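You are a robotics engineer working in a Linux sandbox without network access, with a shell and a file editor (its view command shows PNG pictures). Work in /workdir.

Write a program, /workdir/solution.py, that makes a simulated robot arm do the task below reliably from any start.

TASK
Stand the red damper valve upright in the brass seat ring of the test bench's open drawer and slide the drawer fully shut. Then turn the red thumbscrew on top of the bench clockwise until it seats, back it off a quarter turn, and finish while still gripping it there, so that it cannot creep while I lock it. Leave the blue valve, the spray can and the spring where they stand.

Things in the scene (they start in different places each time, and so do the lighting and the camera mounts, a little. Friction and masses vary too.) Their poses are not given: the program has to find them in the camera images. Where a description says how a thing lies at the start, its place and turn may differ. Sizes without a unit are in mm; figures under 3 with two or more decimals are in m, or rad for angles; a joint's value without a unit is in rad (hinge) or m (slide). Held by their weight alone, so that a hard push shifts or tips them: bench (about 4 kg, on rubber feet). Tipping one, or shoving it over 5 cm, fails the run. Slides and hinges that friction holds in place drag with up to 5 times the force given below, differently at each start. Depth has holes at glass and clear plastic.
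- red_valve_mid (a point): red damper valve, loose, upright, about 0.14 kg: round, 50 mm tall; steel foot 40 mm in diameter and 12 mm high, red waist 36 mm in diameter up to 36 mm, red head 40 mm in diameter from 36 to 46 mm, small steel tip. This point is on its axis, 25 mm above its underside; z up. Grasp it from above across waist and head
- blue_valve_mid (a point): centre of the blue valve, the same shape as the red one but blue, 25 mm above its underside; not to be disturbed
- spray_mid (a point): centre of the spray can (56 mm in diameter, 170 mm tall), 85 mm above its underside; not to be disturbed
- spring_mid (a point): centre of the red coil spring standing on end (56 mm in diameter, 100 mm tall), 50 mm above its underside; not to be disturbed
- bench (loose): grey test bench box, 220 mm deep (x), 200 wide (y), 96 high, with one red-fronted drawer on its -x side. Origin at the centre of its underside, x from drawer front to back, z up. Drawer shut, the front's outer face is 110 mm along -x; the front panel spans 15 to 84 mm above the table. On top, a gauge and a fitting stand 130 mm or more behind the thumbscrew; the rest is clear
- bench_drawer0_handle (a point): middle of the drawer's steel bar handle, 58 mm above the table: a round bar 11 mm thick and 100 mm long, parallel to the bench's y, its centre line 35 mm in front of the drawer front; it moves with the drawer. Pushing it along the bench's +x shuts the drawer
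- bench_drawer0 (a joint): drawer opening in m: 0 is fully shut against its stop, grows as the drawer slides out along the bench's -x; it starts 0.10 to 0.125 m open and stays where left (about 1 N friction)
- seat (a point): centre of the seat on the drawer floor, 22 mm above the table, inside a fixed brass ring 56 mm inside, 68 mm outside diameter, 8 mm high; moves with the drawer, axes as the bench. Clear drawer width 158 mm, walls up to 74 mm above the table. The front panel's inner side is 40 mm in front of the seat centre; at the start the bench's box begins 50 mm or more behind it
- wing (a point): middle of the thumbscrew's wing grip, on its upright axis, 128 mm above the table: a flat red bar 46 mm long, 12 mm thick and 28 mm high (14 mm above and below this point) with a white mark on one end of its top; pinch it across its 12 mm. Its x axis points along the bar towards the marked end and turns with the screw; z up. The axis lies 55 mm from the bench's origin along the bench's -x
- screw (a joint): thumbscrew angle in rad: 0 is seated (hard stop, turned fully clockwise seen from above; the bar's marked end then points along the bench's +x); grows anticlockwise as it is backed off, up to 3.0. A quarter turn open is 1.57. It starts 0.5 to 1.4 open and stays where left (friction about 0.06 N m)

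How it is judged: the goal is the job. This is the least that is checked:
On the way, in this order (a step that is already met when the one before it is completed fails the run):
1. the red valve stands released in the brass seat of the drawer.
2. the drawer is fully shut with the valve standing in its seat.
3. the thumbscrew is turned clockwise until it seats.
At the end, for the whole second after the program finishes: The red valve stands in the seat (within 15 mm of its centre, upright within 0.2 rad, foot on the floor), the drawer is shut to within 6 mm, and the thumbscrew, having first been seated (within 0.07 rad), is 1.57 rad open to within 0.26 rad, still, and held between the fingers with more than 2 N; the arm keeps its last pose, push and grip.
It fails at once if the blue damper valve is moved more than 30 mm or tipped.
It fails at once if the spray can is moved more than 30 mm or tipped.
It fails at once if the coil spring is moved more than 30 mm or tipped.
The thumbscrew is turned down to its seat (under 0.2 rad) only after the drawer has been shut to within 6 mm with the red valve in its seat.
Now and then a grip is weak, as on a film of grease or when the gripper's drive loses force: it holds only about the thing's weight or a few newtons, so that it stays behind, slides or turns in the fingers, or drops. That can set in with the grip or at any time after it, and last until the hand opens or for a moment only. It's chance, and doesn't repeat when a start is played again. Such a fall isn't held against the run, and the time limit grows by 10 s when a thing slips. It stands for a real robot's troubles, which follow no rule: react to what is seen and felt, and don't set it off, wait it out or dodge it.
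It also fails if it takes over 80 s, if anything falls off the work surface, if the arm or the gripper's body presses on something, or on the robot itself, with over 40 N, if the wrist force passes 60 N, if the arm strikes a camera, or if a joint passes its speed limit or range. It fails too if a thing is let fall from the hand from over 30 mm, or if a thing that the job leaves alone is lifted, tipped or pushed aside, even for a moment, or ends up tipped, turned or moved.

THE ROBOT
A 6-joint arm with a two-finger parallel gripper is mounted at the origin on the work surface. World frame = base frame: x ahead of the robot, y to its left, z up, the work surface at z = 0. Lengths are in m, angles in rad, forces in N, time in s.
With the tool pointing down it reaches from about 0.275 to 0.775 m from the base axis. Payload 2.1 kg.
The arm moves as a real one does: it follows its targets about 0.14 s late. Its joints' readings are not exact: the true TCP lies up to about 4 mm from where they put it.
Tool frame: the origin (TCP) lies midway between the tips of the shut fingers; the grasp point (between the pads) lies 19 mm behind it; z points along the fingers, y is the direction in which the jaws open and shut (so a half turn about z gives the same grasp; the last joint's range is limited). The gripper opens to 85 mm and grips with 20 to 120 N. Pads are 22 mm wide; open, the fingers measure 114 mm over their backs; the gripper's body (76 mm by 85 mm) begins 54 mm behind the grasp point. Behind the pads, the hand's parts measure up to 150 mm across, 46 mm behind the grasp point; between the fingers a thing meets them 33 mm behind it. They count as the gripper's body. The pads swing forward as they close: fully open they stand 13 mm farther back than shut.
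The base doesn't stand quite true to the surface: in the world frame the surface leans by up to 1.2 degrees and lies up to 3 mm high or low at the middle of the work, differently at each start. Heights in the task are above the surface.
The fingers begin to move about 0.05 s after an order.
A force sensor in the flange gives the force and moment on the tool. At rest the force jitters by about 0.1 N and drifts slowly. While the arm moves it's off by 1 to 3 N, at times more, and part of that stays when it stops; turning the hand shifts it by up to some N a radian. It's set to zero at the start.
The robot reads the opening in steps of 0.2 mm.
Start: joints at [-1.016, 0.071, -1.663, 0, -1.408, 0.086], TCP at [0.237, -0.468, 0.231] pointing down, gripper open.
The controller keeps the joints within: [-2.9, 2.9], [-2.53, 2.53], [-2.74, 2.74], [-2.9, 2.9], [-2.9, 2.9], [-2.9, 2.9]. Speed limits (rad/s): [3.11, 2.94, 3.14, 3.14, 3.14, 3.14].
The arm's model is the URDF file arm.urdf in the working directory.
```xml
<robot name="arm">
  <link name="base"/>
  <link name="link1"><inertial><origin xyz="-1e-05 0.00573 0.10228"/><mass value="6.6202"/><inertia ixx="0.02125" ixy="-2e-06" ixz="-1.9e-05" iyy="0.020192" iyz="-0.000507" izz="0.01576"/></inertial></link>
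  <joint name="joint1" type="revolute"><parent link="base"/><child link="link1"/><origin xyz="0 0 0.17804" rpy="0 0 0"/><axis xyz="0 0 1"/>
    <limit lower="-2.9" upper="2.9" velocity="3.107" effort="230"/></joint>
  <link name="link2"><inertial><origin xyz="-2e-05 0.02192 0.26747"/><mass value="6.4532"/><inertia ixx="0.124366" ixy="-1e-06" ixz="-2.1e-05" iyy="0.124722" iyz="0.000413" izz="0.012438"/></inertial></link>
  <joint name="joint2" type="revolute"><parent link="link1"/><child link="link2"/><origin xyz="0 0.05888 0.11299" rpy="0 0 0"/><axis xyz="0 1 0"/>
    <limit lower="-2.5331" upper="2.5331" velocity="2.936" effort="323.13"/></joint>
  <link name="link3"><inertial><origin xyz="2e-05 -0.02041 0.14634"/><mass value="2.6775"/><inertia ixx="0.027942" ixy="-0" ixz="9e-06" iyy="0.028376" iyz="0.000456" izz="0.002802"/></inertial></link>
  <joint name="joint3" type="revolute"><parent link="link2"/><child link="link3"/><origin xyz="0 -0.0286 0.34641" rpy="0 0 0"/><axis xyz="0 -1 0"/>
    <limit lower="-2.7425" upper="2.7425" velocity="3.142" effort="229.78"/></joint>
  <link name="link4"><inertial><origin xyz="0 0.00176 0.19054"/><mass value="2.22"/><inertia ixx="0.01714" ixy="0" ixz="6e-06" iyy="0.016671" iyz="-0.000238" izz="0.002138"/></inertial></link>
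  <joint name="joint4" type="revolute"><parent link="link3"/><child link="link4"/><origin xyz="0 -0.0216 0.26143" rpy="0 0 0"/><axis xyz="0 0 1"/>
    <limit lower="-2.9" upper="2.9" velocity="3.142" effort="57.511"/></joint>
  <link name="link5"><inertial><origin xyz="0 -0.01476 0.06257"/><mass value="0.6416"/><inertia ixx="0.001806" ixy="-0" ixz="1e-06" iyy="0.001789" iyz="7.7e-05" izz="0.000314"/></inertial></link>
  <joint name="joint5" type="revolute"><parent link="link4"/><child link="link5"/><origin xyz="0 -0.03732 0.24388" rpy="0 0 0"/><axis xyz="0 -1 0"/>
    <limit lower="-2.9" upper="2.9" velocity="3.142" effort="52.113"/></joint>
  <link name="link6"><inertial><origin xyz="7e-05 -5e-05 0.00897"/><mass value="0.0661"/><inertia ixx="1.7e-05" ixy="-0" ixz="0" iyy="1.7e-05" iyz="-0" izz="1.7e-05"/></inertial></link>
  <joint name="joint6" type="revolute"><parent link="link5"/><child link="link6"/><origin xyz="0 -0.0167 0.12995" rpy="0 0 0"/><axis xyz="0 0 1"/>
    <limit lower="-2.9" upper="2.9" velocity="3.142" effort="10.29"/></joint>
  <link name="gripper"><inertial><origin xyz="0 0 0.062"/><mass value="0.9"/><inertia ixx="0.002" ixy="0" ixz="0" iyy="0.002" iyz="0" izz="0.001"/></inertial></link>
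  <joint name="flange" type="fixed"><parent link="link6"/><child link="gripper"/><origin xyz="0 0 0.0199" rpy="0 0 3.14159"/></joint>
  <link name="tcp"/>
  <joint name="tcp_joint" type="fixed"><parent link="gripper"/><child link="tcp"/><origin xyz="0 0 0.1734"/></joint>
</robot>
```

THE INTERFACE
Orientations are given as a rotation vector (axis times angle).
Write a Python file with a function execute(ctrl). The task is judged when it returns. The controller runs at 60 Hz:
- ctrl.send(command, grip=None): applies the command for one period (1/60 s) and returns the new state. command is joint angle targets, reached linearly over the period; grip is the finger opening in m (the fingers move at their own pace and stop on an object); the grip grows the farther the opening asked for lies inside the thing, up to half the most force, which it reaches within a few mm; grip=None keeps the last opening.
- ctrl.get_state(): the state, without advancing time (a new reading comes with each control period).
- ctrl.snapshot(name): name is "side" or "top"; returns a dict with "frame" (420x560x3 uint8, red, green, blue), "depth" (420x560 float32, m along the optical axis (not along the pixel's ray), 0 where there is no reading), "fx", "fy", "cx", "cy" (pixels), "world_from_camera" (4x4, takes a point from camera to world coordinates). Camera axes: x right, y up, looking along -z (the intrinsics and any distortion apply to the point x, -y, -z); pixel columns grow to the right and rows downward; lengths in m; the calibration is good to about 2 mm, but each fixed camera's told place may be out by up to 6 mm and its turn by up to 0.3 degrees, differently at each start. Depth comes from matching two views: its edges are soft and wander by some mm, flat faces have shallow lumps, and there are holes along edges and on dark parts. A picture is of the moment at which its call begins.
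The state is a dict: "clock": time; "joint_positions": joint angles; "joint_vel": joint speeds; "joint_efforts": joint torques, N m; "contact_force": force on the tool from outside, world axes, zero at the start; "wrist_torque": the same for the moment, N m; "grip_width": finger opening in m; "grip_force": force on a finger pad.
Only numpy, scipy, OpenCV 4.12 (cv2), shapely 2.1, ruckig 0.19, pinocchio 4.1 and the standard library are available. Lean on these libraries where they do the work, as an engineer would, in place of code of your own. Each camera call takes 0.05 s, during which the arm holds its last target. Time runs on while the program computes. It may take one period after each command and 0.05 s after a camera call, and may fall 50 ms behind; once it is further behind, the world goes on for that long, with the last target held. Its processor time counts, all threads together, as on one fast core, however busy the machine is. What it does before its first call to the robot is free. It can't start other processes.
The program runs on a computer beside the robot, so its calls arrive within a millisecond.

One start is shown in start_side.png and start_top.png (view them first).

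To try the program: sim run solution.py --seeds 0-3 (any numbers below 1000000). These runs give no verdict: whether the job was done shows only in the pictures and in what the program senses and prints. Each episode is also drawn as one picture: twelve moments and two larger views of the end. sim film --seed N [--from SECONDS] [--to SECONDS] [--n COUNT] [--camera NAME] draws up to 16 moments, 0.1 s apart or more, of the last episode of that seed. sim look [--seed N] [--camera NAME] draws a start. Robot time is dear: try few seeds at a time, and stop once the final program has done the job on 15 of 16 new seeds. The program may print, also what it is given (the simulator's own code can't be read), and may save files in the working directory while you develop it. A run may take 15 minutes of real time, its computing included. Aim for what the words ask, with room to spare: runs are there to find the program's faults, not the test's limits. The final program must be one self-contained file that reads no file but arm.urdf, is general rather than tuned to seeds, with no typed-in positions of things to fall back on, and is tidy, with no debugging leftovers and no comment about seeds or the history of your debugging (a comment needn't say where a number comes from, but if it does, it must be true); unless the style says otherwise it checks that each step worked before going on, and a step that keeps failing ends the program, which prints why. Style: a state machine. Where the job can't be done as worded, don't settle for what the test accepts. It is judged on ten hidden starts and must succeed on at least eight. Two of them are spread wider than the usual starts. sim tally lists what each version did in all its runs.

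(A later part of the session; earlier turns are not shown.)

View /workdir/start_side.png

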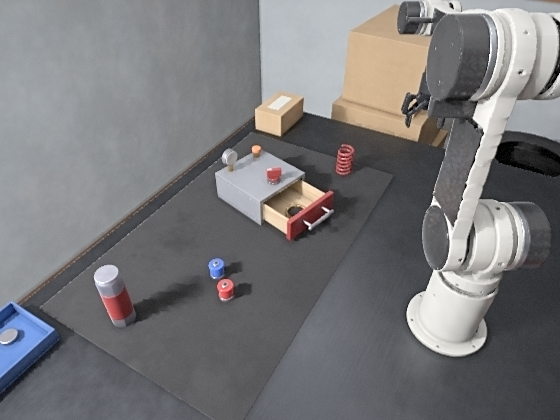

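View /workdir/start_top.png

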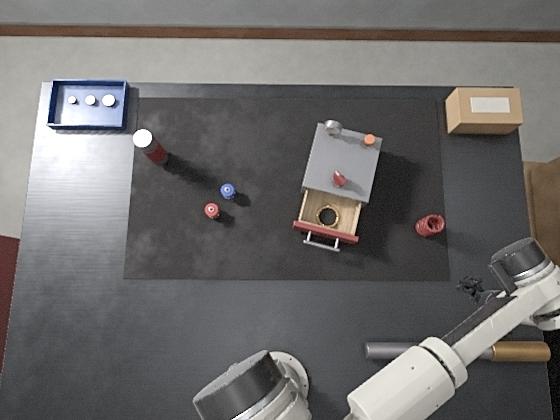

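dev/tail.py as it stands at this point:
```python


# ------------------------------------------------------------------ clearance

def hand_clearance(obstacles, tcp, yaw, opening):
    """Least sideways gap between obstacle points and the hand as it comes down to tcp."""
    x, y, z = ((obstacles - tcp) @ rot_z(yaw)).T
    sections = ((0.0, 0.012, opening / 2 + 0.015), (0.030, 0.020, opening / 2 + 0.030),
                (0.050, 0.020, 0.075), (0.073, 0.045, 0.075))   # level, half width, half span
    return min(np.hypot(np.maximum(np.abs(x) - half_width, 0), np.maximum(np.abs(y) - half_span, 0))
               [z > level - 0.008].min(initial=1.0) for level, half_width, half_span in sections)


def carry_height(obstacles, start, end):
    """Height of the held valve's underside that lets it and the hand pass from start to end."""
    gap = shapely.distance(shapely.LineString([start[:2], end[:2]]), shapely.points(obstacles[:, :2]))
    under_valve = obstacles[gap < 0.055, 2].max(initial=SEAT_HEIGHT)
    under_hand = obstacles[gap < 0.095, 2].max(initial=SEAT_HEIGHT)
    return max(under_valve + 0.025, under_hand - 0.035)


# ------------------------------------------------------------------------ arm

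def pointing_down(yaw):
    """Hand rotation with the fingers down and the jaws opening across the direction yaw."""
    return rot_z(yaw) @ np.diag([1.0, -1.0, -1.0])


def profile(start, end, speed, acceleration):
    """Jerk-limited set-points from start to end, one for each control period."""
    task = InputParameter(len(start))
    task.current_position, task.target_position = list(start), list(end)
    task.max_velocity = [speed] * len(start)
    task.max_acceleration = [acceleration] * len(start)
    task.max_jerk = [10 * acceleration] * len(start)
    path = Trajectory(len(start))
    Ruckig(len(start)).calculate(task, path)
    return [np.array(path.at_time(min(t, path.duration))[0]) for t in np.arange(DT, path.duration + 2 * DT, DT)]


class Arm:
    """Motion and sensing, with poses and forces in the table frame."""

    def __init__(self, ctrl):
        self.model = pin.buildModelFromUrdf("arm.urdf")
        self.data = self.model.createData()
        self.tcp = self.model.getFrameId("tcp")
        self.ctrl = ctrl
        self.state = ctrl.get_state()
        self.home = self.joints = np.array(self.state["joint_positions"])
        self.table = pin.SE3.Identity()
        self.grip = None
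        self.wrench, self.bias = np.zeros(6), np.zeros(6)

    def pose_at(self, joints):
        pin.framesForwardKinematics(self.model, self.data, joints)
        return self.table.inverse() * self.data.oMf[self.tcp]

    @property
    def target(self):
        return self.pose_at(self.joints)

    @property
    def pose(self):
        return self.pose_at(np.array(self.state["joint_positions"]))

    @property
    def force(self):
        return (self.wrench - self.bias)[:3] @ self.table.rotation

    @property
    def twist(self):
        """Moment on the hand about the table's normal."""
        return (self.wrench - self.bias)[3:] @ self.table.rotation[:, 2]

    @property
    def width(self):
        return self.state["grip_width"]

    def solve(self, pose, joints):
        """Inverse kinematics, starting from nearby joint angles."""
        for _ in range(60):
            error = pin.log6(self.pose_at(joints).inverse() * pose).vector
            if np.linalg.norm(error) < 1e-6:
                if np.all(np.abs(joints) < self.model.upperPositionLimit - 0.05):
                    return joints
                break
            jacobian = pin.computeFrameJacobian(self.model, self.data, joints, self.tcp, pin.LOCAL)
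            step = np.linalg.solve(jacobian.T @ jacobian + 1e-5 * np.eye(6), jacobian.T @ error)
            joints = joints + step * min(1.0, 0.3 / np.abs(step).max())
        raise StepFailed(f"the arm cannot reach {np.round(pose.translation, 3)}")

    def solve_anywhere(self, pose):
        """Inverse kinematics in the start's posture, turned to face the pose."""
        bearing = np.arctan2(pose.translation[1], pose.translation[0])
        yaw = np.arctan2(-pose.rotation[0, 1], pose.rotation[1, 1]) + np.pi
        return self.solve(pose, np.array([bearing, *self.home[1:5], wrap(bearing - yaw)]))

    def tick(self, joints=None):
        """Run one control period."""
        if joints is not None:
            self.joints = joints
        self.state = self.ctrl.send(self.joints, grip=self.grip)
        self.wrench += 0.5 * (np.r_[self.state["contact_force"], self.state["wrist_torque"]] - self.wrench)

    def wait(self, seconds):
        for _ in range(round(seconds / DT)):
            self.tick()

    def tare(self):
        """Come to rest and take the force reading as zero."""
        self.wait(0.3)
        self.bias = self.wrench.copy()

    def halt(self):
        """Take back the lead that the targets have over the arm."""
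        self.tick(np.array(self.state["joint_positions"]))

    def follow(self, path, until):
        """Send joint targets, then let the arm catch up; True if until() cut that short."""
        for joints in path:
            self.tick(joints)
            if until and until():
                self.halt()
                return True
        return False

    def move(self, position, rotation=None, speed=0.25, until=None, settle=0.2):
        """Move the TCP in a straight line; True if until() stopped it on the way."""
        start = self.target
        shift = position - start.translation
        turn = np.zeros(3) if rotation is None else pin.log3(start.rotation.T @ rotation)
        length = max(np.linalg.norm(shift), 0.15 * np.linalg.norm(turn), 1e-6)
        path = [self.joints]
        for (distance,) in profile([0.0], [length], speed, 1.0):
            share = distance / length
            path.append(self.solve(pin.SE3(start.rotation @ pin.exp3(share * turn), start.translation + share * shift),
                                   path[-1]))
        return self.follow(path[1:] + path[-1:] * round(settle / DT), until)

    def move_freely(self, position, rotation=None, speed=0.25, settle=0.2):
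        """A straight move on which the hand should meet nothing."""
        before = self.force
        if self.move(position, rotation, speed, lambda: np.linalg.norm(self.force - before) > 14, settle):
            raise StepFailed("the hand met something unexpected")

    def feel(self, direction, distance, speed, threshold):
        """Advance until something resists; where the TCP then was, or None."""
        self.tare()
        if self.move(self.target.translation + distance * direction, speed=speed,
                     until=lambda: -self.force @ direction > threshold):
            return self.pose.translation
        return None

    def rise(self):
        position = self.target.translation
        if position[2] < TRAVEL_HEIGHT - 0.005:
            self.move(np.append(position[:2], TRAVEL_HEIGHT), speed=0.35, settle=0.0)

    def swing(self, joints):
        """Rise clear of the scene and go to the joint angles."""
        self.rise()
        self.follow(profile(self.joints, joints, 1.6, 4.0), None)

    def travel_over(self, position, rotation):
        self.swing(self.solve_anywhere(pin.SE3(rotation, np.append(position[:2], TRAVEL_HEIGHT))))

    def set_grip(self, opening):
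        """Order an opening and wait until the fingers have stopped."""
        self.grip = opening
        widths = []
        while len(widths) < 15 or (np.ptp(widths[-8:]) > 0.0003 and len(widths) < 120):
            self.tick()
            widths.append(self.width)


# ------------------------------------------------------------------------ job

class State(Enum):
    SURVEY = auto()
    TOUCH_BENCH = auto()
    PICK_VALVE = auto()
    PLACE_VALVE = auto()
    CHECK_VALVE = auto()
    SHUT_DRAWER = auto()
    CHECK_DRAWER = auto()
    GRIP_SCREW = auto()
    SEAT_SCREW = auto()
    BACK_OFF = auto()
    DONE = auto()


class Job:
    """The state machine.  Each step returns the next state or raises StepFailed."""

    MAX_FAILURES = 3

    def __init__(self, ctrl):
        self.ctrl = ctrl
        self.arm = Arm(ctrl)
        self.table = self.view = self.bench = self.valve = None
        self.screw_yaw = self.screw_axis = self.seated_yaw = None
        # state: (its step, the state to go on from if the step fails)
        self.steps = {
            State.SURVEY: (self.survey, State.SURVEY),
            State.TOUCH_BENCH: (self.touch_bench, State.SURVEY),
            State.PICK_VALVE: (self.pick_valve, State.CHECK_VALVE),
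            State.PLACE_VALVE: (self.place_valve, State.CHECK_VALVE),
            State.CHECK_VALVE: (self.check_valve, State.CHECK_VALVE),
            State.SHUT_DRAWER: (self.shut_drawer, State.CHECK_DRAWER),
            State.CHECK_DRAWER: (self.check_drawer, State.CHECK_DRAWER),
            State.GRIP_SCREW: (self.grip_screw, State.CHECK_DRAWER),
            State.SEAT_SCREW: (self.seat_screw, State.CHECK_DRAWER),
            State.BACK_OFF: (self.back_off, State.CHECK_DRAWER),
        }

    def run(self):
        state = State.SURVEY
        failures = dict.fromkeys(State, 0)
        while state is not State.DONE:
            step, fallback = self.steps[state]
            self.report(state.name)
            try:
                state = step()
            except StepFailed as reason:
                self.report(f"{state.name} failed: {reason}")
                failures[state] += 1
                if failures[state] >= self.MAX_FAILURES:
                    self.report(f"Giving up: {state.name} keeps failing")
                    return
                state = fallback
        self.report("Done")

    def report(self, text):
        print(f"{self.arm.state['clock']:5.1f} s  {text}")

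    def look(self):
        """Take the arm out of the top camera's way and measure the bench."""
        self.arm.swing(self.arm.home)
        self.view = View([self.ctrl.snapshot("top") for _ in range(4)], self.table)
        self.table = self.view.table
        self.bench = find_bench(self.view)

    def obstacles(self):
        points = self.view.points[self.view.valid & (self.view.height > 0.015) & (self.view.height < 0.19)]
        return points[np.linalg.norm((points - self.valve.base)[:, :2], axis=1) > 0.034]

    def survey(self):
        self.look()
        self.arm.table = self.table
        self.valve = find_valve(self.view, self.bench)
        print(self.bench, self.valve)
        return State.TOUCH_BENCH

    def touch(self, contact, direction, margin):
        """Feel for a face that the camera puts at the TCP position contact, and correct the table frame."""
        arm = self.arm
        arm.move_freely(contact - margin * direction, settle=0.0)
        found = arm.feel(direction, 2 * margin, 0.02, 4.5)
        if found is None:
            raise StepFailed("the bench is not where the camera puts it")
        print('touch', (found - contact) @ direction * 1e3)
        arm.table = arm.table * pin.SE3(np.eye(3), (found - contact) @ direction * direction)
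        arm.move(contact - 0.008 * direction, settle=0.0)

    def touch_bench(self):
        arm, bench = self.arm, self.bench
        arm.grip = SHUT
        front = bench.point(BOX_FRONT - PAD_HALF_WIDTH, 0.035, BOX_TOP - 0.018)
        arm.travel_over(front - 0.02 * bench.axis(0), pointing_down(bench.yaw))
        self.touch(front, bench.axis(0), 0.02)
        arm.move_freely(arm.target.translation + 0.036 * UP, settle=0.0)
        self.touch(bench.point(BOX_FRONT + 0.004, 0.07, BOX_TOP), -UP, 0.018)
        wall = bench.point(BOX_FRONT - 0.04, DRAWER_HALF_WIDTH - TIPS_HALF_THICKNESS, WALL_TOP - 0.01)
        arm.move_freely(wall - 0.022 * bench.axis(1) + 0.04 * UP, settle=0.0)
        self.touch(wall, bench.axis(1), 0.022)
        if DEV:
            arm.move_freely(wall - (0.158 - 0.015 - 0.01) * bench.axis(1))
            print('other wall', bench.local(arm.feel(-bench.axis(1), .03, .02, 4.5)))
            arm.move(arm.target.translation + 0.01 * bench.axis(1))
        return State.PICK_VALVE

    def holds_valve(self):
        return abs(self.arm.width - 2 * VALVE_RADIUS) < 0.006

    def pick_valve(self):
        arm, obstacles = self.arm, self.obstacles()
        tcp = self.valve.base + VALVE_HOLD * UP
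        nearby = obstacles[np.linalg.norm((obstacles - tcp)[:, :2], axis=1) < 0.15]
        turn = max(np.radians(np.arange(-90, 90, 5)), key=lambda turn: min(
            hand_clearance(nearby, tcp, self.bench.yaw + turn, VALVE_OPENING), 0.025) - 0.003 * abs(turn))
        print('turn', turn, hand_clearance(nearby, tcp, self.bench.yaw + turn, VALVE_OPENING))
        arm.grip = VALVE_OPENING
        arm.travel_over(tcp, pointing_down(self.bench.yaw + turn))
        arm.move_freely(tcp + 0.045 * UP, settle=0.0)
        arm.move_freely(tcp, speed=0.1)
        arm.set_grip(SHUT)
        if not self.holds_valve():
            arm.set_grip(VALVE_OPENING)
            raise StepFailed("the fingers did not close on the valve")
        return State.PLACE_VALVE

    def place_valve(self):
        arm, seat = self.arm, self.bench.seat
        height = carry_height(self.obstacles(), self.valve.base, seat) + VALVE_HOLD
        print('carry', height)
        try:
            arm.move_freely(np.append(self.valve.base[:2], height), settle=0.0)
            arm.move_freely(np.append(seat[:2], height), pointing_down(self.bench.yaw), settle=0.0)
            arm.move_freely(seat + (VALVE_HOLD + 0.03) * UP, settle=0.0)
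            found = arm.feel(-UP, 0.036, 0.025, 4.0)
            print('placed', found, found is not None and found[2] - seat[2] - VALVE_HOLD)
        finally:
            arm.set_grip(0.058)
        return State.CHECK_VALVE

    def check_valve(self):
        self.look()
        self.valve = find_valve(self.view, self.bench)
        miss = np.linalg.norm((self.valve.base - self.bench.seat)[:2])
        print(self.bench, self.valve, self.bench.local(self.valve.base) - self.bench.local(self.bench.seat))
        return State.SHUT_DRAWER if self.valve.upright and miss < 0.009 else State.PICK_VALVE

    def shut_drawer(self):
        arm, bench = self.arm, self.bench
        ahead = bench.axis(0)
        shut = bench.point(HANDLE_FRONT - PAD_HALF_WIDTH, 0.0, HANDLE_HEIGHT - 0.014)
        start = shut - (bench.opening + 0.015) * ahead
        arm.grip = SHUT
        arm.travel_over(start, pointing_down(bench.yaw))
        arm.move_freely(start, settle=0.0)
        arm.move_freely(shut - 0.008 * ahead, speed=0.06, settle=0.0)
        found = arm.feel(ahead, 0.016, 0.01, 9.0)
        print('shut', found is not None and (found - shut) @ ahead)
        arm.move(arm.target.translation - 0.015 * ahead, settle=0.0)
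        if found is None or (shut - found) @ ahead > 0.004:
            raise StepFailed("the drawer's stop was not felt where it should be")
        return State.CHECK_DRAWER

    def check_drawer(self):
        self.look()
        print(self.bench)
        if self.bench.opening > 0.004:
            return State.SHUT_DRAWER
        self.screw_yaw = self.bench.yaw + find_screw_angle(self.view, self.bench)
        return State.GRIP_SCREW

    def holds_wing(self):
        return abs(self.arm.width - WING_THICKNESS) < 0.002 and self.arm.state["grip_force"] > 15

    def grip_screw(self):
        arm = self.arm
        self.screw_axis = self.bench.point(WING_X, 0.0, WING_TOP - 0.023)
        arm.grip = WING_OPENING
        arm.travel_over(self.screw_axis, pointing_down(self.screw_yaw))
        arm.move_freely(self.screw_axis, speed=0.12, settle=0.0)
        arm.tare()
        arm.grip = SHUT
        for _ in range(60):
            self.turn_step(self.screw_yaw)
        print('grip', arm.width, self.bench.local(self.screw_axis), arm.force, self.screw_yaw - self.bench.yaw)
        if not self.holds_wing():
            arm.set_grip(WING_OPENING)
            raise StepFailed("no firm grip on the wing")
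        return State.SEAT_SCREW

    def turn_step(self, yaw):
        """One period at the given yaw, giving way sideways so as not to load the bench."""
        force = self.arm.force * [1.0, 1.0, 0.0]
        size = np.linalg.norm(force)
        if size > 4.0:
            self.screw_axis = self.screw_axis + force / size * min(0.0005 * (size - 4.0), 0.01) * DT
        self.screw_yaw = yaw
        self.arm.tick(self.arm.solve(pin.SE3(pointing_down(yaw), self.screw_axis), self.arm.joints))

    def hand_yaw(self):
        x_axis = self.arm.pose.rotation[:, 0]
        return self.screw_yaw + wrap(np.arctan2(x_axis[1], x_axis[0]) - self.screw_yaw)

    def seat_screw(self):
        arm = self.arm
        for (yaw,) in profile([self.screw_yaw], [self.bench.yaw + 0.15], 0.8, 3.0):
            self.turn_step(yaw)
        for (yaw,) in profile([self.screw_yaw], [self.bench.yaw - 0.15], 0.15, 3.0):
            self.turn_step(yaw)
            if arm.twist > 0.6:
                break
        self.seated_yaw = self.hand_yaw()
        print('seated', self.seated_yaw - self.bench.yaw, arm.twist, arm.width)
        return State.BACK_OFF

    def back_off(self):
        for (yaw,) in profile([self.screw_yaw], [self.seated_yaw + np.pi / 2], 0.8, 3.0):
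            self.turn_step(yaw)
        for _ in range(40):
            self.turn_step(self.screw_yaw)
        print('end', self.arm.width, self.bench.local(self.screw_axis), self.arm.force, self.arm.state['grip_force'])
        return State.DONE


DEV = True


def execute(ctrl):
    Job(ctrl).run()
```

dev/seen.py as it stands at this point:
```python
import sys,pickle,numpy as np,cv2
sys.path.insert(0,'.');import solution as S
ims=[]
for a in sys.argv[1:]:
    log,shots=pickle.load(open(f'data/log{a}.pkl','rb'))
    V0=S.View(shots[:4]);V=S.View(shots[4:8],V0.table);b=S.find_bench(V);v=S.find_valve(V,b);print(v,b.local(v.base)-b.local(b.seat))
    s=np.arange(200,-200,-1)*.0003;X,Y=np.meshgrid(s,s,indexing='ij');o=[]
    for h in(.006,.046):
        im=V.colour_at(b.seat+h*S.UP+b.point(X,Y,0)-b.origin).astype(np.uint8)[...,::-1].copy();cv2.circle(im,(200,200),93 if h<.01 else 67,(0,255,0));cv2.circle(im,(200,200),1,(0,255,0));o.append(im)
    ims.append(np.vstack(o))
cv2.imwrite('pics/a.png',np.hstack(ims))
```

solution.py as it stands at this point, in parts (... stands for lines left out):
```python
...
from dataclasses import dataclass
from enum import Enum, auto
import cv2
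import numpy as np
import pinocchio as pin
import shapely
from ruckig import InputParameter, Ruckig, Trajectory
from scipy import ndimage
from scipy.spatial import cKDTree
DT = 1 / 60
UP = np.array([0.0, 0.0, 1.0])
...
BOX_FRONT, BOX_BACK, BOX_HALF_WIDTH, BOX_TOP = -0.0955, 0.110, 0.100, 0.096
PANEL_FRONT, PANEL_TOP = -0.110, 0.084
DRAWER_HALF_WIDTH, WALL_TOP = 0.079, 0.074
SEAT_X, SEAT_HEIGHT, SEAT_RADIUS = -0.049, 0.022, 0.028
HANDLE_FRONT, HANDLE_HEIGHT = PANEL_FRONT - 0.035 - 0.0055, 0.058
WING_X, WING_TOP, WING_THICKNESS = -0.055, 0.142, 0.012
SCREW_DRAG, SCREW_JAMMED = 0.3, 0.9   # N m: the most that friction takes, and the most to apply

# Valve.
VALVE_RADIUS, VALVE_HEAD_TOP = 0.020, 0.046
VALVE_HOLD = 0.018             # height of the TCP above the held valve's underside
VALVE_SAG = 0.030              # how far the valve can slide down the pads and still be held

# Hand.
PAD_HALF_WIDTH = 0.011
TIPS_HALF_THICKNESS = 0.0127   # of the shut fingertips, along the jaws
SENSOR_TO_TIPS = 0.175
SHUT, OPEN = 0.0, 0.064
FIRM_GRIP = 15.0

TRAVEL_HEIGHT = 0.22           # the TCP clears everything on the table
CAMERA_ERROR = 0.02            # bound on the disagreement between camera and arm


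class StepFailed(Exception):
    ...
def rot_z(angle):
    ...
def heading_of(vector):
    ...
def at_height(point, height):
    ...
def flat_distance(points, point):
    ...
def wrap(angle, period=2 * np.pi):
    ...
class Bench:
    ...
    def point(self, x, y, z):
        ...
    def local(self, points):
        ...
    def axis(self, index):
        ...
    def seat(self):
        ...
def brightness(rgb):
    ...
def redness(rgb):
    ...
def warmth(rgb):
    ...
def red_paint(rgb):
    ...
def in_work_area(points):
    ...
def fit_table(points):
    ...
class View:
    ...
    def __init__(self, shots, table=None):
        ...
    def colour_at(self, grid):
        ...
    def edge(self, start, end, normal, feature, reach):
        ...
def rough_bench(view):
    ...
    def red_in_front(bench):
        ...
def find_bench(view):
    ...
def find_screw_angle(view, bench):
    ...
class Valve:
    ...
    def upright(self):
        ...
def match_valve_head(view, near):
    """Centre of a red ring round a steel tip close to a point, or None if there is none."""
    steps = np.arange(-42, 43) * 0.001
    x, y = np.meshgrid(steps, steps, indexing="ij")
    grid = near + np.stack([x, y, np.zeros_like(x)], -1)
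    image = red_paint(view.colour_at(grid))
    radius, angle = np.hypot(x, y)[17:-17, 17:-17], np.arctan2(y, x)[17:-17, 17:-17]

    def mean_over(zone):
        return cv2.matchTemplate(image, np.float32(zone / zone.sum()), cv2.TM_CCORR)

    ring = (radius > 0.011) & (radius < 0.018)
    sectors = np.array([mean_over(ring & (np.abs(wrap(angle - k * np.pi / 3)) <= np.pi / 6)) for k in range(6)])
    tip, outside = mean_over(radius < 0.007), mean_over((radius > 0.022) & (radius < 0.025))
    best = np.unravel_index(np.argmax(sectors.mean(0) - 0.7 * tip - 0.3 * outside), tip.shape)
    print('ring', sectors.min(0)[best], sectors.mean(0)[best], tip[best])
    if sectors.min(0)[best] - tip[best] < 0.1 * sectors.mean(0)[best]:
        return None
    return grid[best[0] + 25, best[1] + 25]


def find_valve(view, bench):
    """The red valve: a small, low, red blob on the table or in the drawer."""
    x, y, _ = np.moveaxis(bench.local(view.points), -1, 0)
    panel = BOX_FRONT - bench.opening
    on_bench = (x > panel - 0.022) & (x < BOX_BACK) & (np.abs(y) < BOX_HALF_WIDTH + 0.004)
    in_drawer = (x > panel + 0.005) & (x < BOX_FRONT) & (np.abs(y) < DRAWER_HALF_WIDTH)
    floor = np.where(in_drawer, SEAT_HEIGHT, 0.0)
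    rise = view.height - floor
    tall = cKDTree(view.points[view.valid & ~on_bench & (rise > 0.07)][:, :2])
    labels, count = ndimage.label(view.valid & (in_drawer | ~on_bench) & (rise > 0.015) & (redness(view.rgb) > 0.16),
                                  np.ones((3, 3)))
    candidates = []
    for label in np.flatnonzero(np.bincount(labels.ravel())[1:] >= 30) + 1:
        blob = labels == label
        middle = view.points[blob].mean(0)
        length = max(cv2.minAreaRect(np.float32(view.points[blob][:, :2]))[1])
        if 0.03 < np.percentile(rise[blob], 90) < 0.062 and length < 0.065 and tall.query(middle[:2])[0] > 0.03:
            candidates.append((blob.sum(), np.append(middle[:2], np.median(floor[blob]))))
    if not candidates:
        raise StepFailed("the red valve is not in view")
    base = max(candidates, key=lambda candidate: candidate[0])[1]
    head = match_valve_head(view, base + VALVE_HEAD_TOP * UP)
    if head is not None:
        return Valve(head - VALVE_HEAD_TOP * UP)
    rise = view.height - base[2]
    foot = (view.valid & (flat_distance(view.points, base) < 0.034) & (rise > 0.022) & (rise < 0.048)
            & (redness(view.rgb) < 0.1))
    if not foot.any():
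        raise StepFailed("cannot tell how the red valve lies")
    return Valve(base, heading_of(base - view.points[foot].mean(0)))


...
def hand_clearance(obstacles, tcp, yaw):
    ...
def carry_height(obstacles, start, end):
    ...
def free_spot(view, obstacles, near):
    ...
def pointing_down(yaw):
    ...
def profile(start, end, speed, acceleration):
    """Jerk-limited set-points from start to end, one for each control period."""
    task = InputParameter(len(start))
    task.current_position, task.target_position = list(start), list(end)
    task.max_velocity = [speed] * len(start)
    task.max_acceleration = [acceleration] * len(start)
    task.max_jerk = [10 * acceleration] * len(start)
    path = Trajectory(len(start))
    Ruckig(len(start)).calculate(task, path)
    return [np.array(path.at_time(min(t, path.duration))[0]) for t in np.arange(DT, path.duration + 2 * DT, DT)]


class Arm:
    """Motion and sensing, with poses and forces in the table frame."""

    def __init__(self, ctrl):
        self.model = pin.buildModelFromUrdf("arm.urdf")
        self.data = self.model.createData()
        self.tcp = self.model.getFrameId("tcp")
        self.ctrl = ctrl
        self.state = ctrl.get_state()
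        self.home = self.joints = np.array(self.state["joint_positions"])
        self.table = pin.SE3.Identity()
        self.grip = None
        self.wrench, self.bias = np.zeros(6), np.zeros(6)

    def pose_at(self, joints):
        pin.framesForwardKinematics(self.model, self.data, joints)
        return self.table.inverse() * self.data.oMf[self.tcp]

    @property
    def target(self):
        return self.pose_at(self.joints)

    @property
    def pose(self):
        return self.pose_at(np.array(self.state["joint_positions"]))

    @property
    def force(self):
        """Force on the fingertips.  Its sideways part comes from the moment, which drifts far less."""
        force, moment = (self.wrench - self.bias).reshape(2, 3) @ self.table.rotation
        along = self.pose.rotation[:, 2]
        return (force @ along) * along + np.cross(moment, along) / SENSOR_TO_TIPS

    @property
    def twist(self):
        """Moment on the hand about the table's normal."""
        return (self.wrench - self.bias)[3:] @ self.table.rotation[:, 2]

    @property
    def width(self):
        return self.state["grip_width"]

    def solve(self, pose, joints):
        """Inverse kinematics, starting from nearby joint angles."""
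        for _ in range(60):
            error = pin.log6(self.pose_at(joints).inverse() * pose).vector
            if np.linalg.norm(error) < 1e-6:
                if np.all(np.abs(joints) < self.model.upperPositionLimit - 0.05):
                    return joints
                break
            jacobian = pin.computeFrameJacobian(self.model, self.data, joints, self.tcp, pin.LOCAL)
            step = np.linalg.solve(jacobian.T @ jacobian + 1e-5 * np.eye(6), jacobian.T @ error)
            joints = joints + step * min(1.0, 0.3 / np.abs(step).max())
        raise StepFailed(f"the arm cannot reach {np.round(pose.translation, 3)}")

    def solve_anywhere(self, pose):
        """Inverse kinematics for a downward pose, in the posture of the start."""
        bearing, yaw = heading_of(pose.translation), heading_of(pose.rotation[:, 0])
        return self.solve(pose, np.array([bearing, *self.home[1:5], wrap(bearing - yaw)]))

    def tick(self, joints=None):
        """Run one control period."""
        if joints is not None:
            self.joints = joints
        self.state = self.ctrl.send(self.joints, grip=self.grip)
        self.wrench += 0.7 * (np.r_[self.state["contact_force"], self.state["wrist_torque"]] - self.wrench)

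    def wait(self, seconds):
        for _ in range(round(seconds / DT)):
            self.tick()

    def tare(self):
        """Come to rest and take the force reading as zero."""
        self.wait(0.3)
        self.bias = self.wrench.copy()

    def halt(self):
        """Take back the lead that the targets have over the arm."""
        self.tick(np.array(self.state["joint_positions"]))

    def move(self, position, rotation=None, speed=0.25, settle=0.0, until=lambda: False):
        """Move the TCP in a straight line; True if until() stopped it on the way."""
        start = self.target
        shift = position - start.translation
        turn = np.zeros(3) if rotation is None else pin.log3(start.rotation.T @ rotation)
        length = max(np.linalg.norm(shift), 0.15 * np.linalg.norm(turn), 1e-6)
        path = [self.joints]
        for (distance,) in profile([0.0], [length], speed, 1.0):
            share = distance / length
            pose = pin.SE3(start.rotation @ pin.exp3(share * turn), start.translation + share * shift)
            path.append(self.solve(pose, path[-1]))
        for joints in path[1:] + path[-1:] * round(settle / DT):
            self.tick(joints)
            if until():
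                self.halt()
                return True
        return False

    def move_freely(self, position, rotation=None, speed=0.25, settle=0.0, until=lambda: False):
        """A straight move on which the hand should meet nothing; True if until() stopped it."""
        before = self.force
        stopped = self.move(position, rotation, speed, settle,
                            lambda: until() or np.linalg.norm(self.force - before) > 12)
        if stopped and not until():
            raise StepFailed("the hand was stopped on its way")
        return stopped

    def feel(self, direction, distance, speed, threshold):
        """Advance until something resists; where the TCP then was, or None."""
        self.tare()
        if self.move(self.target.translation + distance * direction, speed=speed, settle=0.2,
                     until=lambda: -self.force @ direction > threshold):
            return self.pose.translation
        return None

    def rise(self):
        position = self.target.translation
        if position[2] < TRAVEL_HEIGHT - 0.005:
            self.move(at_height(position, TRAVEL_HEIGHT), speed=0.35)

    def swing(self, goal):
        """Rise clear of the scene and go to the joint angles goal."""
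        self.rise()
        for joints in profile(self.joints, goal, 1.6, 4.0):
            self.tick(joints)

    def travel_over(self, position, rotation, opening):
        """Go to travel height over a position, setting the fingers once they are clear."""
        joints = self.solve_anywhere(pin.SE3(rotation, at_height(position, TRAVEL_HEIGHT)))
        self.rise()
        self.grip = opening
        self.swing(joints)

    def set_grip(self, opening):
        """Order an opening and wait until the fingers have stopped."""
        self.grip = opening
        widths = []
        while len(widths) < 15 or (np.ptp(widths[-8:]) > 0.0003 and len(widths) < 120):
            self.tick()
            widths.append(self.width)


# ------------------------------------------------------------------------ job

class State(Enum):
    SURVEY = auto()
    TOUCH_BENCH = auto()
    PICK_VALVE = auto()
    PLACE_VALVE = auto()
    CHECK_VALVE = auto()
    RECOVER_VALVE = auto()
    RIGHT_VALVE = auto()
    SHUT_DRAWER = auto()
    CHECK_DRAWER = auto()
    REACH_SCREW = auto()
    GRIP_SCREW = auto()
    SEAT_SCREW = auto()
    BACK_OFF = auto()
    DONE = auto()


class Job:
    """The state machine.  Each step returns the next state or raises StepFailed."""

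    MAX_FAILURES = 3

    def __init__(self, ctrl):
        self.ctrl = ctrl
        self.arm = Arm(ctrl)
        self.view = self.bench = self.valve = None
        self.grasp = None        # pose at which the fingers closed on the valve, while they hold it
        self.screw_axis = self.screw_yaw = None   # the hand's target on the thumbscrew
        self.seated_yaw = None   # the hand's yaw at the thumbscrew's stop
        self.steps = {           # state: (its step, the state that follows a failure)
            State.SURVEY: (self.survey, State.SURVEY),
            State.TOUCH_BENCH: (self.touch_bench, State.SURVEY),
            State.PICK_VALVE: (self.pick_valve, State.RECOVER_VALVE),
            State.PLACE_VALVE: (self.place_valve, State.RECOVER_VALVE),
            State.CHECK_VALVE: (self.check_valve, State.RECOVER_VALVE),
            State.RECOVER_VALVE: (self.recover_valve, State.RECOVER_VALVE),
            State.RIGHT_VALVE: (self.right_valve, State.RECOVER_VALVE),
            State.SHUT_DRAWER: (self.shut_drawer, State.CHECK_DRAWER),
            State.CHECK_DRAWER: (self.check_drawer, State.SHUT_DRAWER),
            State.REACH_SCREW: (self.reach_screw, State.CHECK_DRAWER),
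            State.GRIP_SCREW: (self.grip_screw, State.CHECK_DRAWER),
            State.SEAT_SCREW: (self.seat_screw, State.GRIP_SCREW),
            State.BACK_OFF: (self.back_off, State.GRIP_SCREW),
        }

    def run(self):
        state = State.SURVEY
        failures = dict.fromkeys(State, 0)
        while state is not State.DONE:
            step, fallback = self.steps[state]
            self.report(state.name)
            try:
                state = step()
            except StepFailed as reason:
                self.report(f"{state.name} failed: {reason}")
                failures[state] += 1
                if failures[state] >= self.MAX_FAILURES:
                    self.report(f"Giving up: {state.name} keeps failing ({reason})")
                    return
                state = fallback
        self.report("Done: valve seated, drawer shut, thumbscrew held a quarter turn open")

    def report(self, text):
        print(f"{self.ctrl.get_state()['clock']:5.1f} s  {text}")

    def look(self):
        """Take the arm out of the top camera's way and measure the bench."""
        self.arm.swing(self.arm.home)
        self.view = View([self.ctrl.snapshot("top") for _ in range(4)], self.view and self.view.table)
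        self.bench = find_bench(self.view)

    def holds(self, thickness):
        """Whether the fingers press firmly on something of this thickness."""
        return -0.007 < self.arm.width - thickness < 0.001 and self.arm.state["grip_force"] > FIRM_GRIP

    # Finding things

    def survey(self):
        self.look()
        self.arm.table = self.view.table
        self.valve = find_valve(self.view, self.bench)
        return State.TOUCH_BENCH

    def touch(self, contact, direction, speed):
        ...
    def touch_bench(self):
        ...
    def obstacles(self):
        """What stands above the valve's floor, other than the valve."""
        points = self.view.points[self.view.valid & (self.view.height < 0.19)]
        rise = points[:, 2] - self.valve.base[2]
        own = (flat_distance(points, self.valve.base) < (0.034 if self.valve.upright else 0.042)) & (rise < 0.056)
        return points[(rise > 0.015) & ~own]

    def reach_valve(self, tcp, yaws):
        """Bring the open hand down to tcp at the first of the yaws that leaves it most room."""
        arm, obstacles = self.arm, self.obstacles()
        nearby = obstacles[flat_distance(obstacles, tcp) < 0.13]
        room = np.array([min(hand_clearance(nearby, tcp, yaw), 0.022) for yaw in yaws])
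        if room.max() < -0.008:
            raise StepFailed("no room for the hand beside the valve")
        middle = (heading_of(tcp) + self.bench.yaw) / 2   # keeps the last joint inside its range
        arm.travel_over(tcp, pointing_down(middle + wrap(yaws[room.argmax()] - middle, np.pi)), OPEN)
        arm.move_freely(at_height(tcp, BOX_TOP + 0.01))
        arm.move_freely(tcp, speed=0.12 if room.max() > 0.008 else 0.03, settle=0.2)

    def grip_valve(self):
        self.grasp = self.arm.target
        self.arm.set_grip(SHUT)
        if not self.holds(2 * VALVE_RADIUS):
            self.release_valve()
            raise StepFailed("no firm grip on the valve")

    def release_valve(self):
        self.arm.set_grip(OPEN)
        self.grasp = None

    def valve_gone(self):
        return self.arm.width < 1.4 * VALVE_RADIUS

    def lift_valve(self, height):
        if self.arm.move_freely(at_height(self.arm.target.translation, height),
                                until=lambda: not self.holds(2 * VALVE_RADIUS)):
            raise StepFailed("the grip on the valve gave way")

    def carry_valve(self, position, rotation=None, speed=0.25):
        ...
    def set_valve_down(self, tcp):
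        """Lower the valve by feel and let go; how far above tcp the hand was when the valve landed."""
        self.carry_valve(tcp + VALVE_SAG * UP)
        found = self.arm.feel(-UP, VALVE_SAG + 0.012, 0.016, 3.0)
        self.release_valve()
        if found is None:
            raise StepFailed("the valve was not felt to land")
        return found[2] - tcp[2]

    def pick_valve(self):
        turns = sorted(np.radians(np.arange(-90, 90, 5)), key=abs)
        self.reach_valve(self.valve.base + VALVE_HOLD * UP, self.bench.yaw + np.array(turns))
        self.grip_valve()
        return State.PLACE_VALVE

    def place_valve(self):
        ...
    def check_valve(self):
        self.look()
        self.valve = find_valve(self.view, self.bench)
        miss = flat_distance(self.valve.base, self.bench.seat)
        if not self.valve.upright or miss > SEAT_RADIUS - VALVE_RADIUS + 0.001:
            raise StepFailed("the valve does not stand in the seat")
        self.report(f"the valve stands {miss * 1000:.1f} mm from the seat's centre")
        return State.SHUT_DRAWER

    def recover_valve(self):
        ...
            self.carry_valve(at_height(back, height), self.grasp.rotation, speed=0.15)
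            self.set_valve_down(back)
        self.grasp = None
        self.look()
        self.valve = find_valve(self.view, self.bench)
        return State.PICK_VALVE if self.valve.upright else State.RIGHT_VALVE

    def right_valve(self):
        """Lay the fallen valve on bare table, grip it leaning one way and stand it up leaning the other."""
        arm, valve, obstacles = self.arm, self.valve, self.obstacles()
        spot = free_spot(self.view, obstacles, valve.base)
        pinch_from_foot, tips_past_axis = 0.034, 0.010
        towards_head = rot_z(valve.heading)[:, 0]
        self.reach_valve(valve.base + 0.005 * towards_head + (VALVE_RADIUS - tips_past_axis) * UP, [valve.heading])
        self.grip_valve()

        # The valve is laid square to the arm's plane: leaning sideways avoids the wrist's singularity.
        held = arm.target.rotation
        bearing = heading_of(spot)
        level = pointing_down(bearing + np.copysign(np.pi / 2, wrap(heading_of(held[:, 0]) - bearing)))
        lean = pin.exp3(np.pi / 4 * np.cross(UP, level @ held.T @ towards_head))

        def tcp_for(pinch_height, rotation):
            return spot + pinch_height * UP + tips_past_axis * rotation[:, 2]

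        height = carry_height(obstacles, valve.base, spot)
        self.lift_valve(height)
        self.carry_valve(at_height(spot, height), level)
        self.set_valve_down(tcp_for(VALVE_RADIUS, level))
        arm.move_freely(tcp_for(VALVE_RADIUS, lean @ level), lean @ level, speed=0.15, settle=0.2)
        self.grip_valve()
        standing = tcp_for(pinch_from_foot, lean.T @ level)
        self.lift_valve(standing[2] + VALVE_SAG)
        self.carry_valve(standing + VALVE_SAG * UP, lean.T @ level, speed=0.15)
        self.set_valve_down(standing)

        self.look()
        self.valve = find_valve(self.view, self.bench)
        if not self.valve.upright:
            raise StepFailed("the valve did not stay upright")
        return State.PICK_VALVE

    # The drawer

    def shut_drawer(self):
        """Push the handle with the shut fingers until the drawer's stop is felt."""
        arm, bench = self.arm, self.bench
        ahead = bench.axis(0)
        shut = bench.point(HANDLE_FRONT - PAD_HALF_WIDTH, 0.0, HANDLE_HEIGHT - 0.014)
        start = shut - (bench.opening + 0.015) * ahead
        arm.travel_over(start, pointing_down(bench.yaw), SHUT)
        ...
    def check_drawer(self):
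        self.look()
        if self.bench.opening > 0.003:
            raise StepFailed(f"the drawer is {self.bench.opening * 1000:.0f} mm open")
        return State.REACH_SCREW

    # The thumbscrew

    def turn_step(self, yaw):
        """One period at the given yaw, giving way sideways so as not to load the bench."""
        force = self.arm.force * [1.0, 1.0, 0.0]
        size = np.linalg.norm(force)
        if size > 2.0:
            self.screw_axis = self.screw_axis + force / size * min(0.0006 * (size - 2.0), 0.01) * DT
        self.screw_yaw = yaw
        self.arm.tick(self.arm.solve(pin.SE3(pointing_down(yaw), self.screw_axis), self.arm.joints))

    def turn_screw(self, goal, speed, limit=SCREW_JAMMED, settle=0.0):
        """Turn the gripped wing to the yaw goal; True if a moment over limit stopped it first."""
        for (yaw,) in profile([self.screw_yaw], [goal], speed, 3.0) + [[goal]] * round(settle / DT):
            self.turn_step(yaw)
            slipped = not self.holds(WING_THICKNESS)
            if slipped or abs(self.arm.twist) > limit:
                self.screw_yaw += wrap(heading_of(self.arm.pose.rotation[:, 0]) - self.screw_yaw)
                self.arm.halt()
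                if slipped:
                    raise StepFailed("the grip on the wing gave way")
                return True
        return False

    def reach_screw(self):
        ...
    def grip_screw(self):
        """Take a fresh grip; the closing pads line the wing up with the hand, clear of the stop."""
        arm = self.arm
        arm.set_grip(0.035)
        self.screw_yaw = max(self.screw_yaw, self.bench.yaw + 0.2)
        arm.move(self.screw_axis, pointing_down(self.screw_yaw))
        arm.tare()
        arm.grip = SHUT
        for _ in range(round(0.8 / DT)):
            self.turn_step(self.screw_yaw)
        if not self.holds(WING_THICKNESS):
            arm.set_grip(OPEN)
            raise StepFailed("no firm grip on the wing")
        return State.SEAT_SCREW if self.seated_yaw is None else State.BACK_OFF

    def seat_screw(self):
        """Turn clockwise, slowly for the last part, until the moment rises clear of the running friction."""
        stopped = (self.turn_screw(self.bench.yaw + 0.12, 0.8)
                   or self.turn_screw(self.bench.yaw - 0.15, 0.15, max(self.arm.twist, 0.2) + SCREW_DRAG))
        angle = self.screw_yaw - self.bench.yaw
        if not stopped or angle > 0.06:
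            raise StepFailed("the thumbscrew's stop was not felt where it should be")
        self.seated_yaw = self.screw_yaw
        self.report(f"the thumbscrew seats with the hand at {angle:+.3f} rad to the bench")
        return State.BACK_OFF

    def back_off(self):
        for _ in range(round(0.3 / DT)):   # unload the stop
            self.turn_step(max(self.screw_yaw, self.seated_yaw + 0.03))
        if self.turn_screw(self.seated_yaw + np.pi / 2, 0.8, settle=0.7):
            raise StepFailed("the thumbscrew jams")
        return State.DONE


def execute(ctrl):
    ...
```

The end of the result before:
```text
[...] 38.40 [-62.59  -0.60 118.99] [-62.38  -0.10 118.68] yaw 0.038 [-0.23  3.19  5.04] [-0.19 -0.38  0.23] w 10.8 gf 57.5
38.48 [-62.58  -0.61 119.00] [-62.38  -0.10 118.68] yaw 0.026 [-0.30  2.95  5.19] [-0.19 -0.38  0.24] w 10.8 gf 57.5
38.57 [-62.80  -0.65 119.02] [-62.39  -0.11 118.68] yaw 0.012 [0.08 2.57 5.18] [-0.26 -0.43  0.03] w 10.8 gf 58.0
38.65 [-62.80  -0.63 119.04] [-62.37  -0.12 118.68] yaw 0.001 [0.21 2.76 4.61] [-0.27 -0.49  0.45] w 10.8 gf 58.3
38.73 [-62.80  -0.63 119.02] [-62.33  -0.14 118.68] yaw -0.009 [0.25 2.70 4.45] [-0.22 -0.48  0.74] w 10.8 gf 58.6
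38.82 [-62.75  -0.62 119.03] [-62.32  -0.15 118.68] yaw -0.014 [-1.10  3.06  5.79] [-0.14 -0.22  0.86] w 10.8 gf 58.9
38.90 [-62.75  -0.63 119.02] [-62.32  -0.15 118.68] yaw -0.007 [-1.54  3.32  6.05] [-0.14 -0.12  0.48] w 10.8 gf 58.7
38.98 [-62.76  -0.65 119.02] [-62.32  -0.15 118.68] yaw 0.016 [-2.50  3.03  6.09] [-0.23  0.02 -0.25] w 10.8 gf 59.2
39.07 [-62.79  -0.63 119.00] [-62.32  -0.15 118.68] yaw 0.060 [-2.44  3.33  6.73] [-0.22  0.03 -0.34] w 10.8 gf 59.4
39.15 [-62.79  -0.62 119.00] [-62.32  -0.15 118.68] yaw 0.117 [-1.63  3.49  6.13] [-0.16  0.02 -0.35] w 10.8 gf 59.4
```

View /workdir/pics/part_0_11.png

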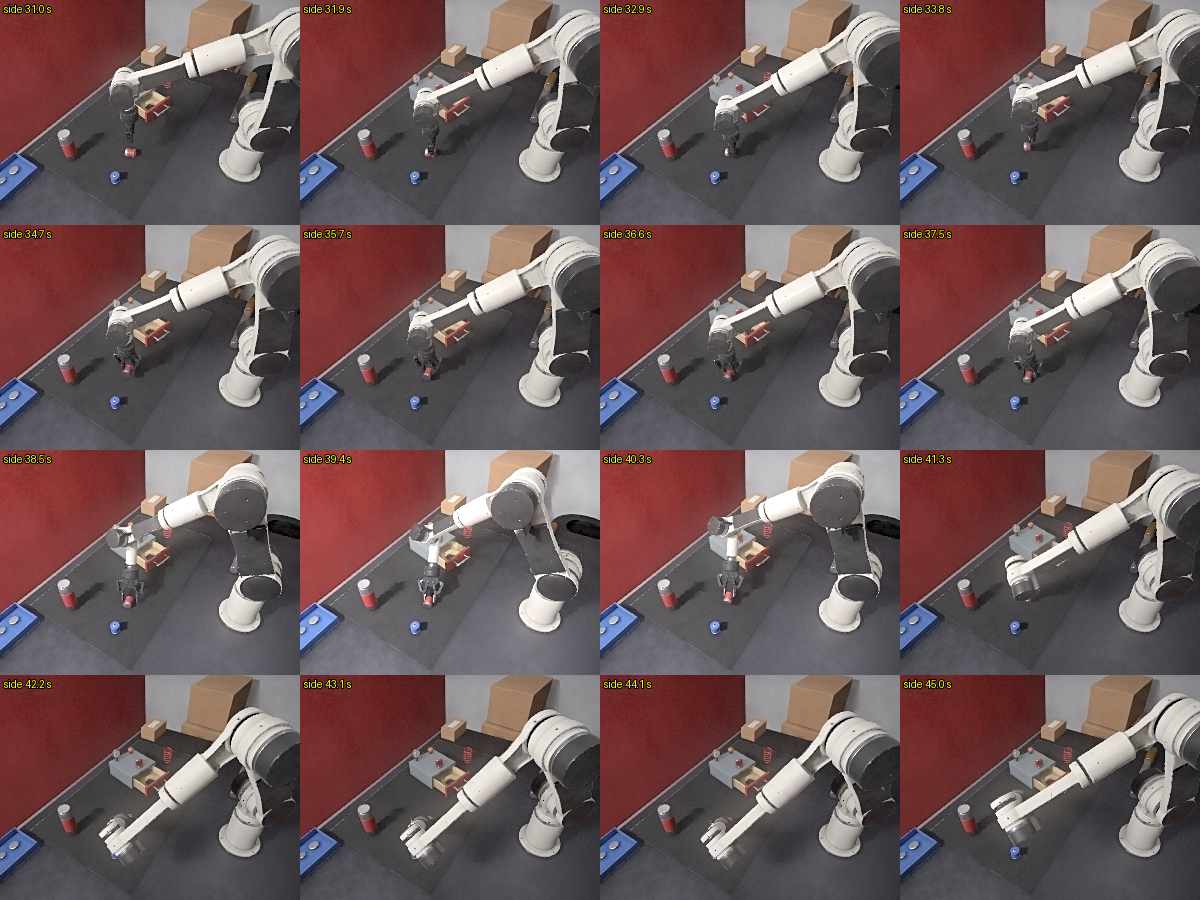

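```bash
cd /workdir; python3 - <<'E'
s=open('solution.py').read()
def R(a,b):
    global s
    assert s.count(a)>=1,a
    s=s.replace(a,b)
def B(a,b,new):
    global s
    i=s.index(a);j=s.index(b,i) if b else len(s);s=s[:i]+new+s[j:]
R("    print('ring', sectors.min(0)[best], sectors.mean(0)[best], tip[best])\n","")
R("VALVE_SAG = 0.030              # how far the valve can slide down the pads and still be held","VALVE_SAG = 0.034              # more than the valve can slide down the pads and still be held")
R("SHUT, OPEN = 0.0, 0.064\nFIRM_GRIP = 15.0","""SHUT, OPEN = 0.0, 0.066
VALVE_GRIP = 0.026             # full force on the valve, yet the fingers don't snap shut if it drops
FIRM_GRIP = 15.0""")
R("\n# Valve.\n","SCREW_WINDUP = 0.035           # the hand turns this much past the stop before it is felt\n\n# Valve.\n")
R("self.seated_yaw = self.screw_yaw\n","self.seated_yaw = self.screw_yaw + SCREW_WINDUP\n")
R("self.turn_step(max(self.screw_yaw, self.seated_yaw + 0.03))","self.turn_step(max(self.screw_yaw, self.seated_yaw))")
R("angle > 0.06","angle > 0.08")
# lying valve position
R("""    return Valve(base, heading_of(base - view.points[foot].mean(0)))
""","""    ray = base - view.camera.translation   # the side that is seen is nearer the camera than the axis
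    return Valve(base + at_height(0.016 * ray / np.linalg.norm(ray), 0.0), heading_of(base - view.points[foot].mean(0)))
""")
# grip firmness
R("        self.grip = None\n","        self.grip = None\n        self.slack_time = 0.0    # how long the pads have been without a firm grip\n")
R("- self.wrench)\n","- self.wrench)\n        self.slack_time = 0.0 if self.state[\"grip_force\"] > FIRM_GRIP else self.slack_time + DT\n")
R('''    def solve(self''','''    def holds(self, thinnest, thickest):
        """Whether the fingers press firmly on something within this range of thickness."""
        return thinnest < self.width < thickest and self.slack_time < 0.09

    def solve(self''')
B("    def holds(self, thickness)","    # Finding things","")
R("self.holds(2 * VALVE_RADIUS)","self.holds_valve()")
R("self.holds(WING_THICKNESS)","self.holds_wing()")
R("    def turn_step","""    def holds_wing(self):
        return self.arm.holds(WING_THICKNESS - 0.004, WING_THICKNESS + 0.001)

    def turn_step""")
R("""        self.arm.set_grip(SHUT)
        if not self.holds_valve""","""        self.arm.set_grip(VALVE_GRIP)
        if not self.holds_valve""")
R("""    def valve_gone(self):
        return self.arm.width < 1.4 * VALVE_RADIUS
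""","""    def holds_valve(self):
        return self.arm.holds(VALVE_GRIP + 0.004, 0.052)

    def valve_gone(self):
        return self.arm.width < VALVE_GRIP + 0.004
""")
R("""        self.release_valve()
        if found is None:
            raise StepFailed("the valve was not felt to land")""","""        gone = self.valve_gone()
        self.release_valve()
        if gone or found is None:
            raise StepFailed("the valve slipped out of the fingers" if gone else "the valve was not felt to land")""")
B("    def reach_valve","    def grip_valve",'''    def reach_valve(self, grasps, enough):
        """Bring the open hand down to the first (tcp, yaw) with enough room, else to the roomiest."""
        arm, obstacles = self.arm, self.obstacles()
        nearby = obstacles[flat_distance(obstacles, self.valve.base) < 0.14]
        room = [hand_clearance(nearby, tcp, yaw) for tcp, yaw in grasps]
        best = np.argmax(np.minimum(room, enough))
        if room[best] < -0.008:
            raise StepFailed("no room for the hand beside the valve")
        tcp, yaw = grasps[best]
        middle = (heading_of(tcp) + self.bench.yaw) / 2   # keeps the last joint inside its range
        arm.travel_over(tcp, pointing_down(middle + wrap(yaw - middle, np.pi)), OPEN)
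        arm.move_freely(tcp + (0.05 if room[best] > 0.008 else 0.075) * UP)
        arm.move_freely(tcp, speed=0.12 if room[best] > 0.008 else 0.025, settle=0.2)

''')
R("self.reach_valve(self.valve.base + VALVE_HOLD * UP, self.bench.yaw + np.array(turns))","self.reach_valve([(self.valve.base + VALVE_HOLD * UP, self.bench.yaw + turn) for turn in turns], 0.022)")
B("    def right_valve","        self.look()\n        self.valve = find_valve(self.view, self.bench)\n        if not self.valve.upright:",'''    def right_valve(self):
        """Lay the fallen valve on bare table, grip it leaning one way and stand it up leaning the other."""
        arm, valve, obstacles = self.arm, self.valve, self.obstacles()
        pinch_from_foot, tips_past_axis = 0.034, 0.010
        pinch = valve.base + rot_z(valve.heading) @ [0.005, 0.0, VALVE_RADIUS]
        across = [(along, 0.0, turn) for along in (0.0, -0.013, -0.026) for turn in (0.0, 0.25, -0.25)]
        end_to_end = [(-0.009, aside, np.pi / 2) for aside in (0.0, 0.005, -0.005)]
        spot = free_spot(self.view, obstacles, valve.base)
        self.reach_valve([(pinch + rot_z(valve.heading) @ [along, aside, -tips_past_axis], valve.heading + turn)
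                          for along, aside, turn in across + end_to_end], 0.004)
        self.grip_valve()

        # The pads have squared the valve to the hand.  It is laid across the arm's plane,
        # because leaning sideways keeps the wrist away from its singularity.
        held = arm.target
        hand_yaw = heading_of(held.rotation[:, 0])
        heading = hand_yaw + np.pi / 2 * round((valve.heading - hand_yaw) / (np.pi / 2))
        swing = wrap(heading_of(spot) + np.pi / 2 - heading, np.pi)
        towards_head = rot_z(heading + swing)[:, 0]
        laid = spot + VALVE_RADIUS * UP + rot_z(swing) @ (held.translation - pinch)
        height = carry_height(obstacles, valve.base, spot)
        self.lift_valve(height)
        self.carry_valve(at_height(laid, height), rot_z(swing) @ held.rotation)
        self.set_valve_down(laid)

        level = pointing_down(heading_of(spot) + np.copysign(np.pi / 2, wrap(hand_yaw + swing - heading_of(spot))))
        lean = pin.exp3(np.pi / 4 * np.cross(UP, towards_head))
        before, after = lean @ level, lean.T @ level
        lying = spot + VALVE_RADIUS * UP + tips_past_axis * before[:, 2]
        standing = spot + pinch_from_foot * UP + tips_past_axis * after[:, 2]
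        arm.move_freely(laid + 0.04 * UP)
        arm.move_freely(lying + 0.04 * UP, before, speed=0.15)
        arm.move_freely(lying, speed=0.08, settle=0.2)
        self.grip_valve()
        self.lift_valve(standing[2] + VALVE_SAG)
        self.carry_valve(standing + VALVE_SAG * UP, after, speed=0.15)
        self.set_valve_down(standing)

''')
R("VALVE_SAG + 0.012, 0.016, 3.0","VALVE_SAG + 0.012, 0.018, 3.0")
open('solution.py','w').write(s)
E
cat > dev/fake.py <<'E'
# kinematic dry run of the righting on a logged view: joint speeds and ranges
import sys,pickle,numpy as np
sys.path.insert(0,'.');import solution as S
class C:
    def __init__(s):s.q=np.array([-1.016,.071,-1.663,0,-1.408,.086]);s.t=0;s.w=.085;s.v=0;s.m=0
    def get_state(s):return dict(clock=s.t,joint_positions=s.q,contact_force=np.zeros(3),wrist_torque=np.zeros(3),grip_width=max(s.w,.038),grip_force=60)
    def send(s,q,grip=None):
        s.v=max(s.v,abs(q-s.q).max()*60);s.m=max(s.m,abs(q).max());s.q=q;s.t+=1/60;s.w=s.w if grip is None else grip;return s.get_state()
    def snapshot(s,n):raise KeyError
S.Arm.feel=lambda s,d,x,v,t:(s.move(s.target.translation+.034*d,speed=v),s.pose.translation)[1]
hc=S.hand_clearance
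for a in(14966,14969):
  log,shots=pickle.load(open(f'data/log{a}.pkl','rb'));V=S.View(shots[4:8]);b=S.find_bench(V);v=S.find_valve(V,b);print(v)
  for dh in np.arange(0,6.2,.5):
    c=C();j=S.Job(c);j.view,j.bench,j.valve=V,b,S.Valve(v.base,v.heading+dh);j.arm.table=V.table;r=[]
    S.hand_clearance=lambda *a:(r.append(hc(*a)),r[-1])[1]
    try:j.right_valve()
    except KeyError:print(dh,'ok t %.1f v %.2f q %.2f'%(c.t,c.v,c.m),np.round(np.array(r)*1e3).astype(int) if dh==0 else '')
    except S.StepFailed as e:print(dh,e,np.round(np.array(r)*1e3).astype(int))
E
python3 dev/fake.py
```

```text
Valve(base=array([ 0.48635156, -0.05935274,  0.        ]), heading=np.float64(-2.7543803200964163))
0.0 no room for the hand beside the valve [-16 -18 -21 -17 -14 -16 -14  -9 -15 -32 -37 -27]
0.5 ok t 18.3 v 1.60 q 2.35 
1.0 ok t 20.8 v 1.60 q 2.35 
1.5 ok t 21.0 v 1.60 q 2.48 
2.0 ok t 21.4 v 1.65 q 2.35 
2.5 no room for the hand beside the valve [-24 -14 -33 -36 -27 -43 -42 -40 -36 -14  -9 -19]
3.0 no room for the hand beside the valve [-18 -18 -14 -22 -17 -27 -35 -30 -40 -27 -22 -32]
3.5 ok t 20.8 v 1.60 q 2.33 
4.0 ok t 20.8 v 1.60 q 2.33 
4.5 no room for the hand beside the valve [-20 -28 -13 -33 -41 -26 -43 -42 -38 -15 -20 -16]
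5.0 no room for the hand beside the valve [-37 -39 -28 -40 -35 -39 -34 -28 -37 -17 -20 -15]
5.5 ok t 21.9 v 2.16 q 2.33 
6.0 no room for the hand beside the valve [-22 -16 -29 -16 -18 -17 -19 -16 -18 -23 -28 -18]
Valve(base=array([0.46144145, 0.20802415, 0.        ]), heading=np.float64(-2.7434885678719385))
0.0 ok t 17.9 v 1.69 q 2.50 [ 66  55  74  66  52  71  66  55  68 109 114 104]
0.5 ok t 18.2 v 1.63 q 2.32 
1.0 ok t 17.9 v 1.60 q 2.32 
1.5 ok t 17.8 v 1.60 q 2.48 
2.0 ok t 17.9 v 1.60 q 2.48 
2.5 ok t 18.1 v 1.72 q 2.48 
3.0 ok t 18.4 v 1.70 q 2.48 
3.5 ok t 18.4 v 1.64 q 2.30 
4.0 ok t 18.1 v 1.63 q 2.30 
4.5 ok t 17.3 v 1.60 q 2.50 
5.0 ok t 17.1 v 1.60 q 2.50 
5.5 ok t 17.4 v 1.70 q 2.50 
6.0 ok t 17.7 v 1.69 q 2.50
```

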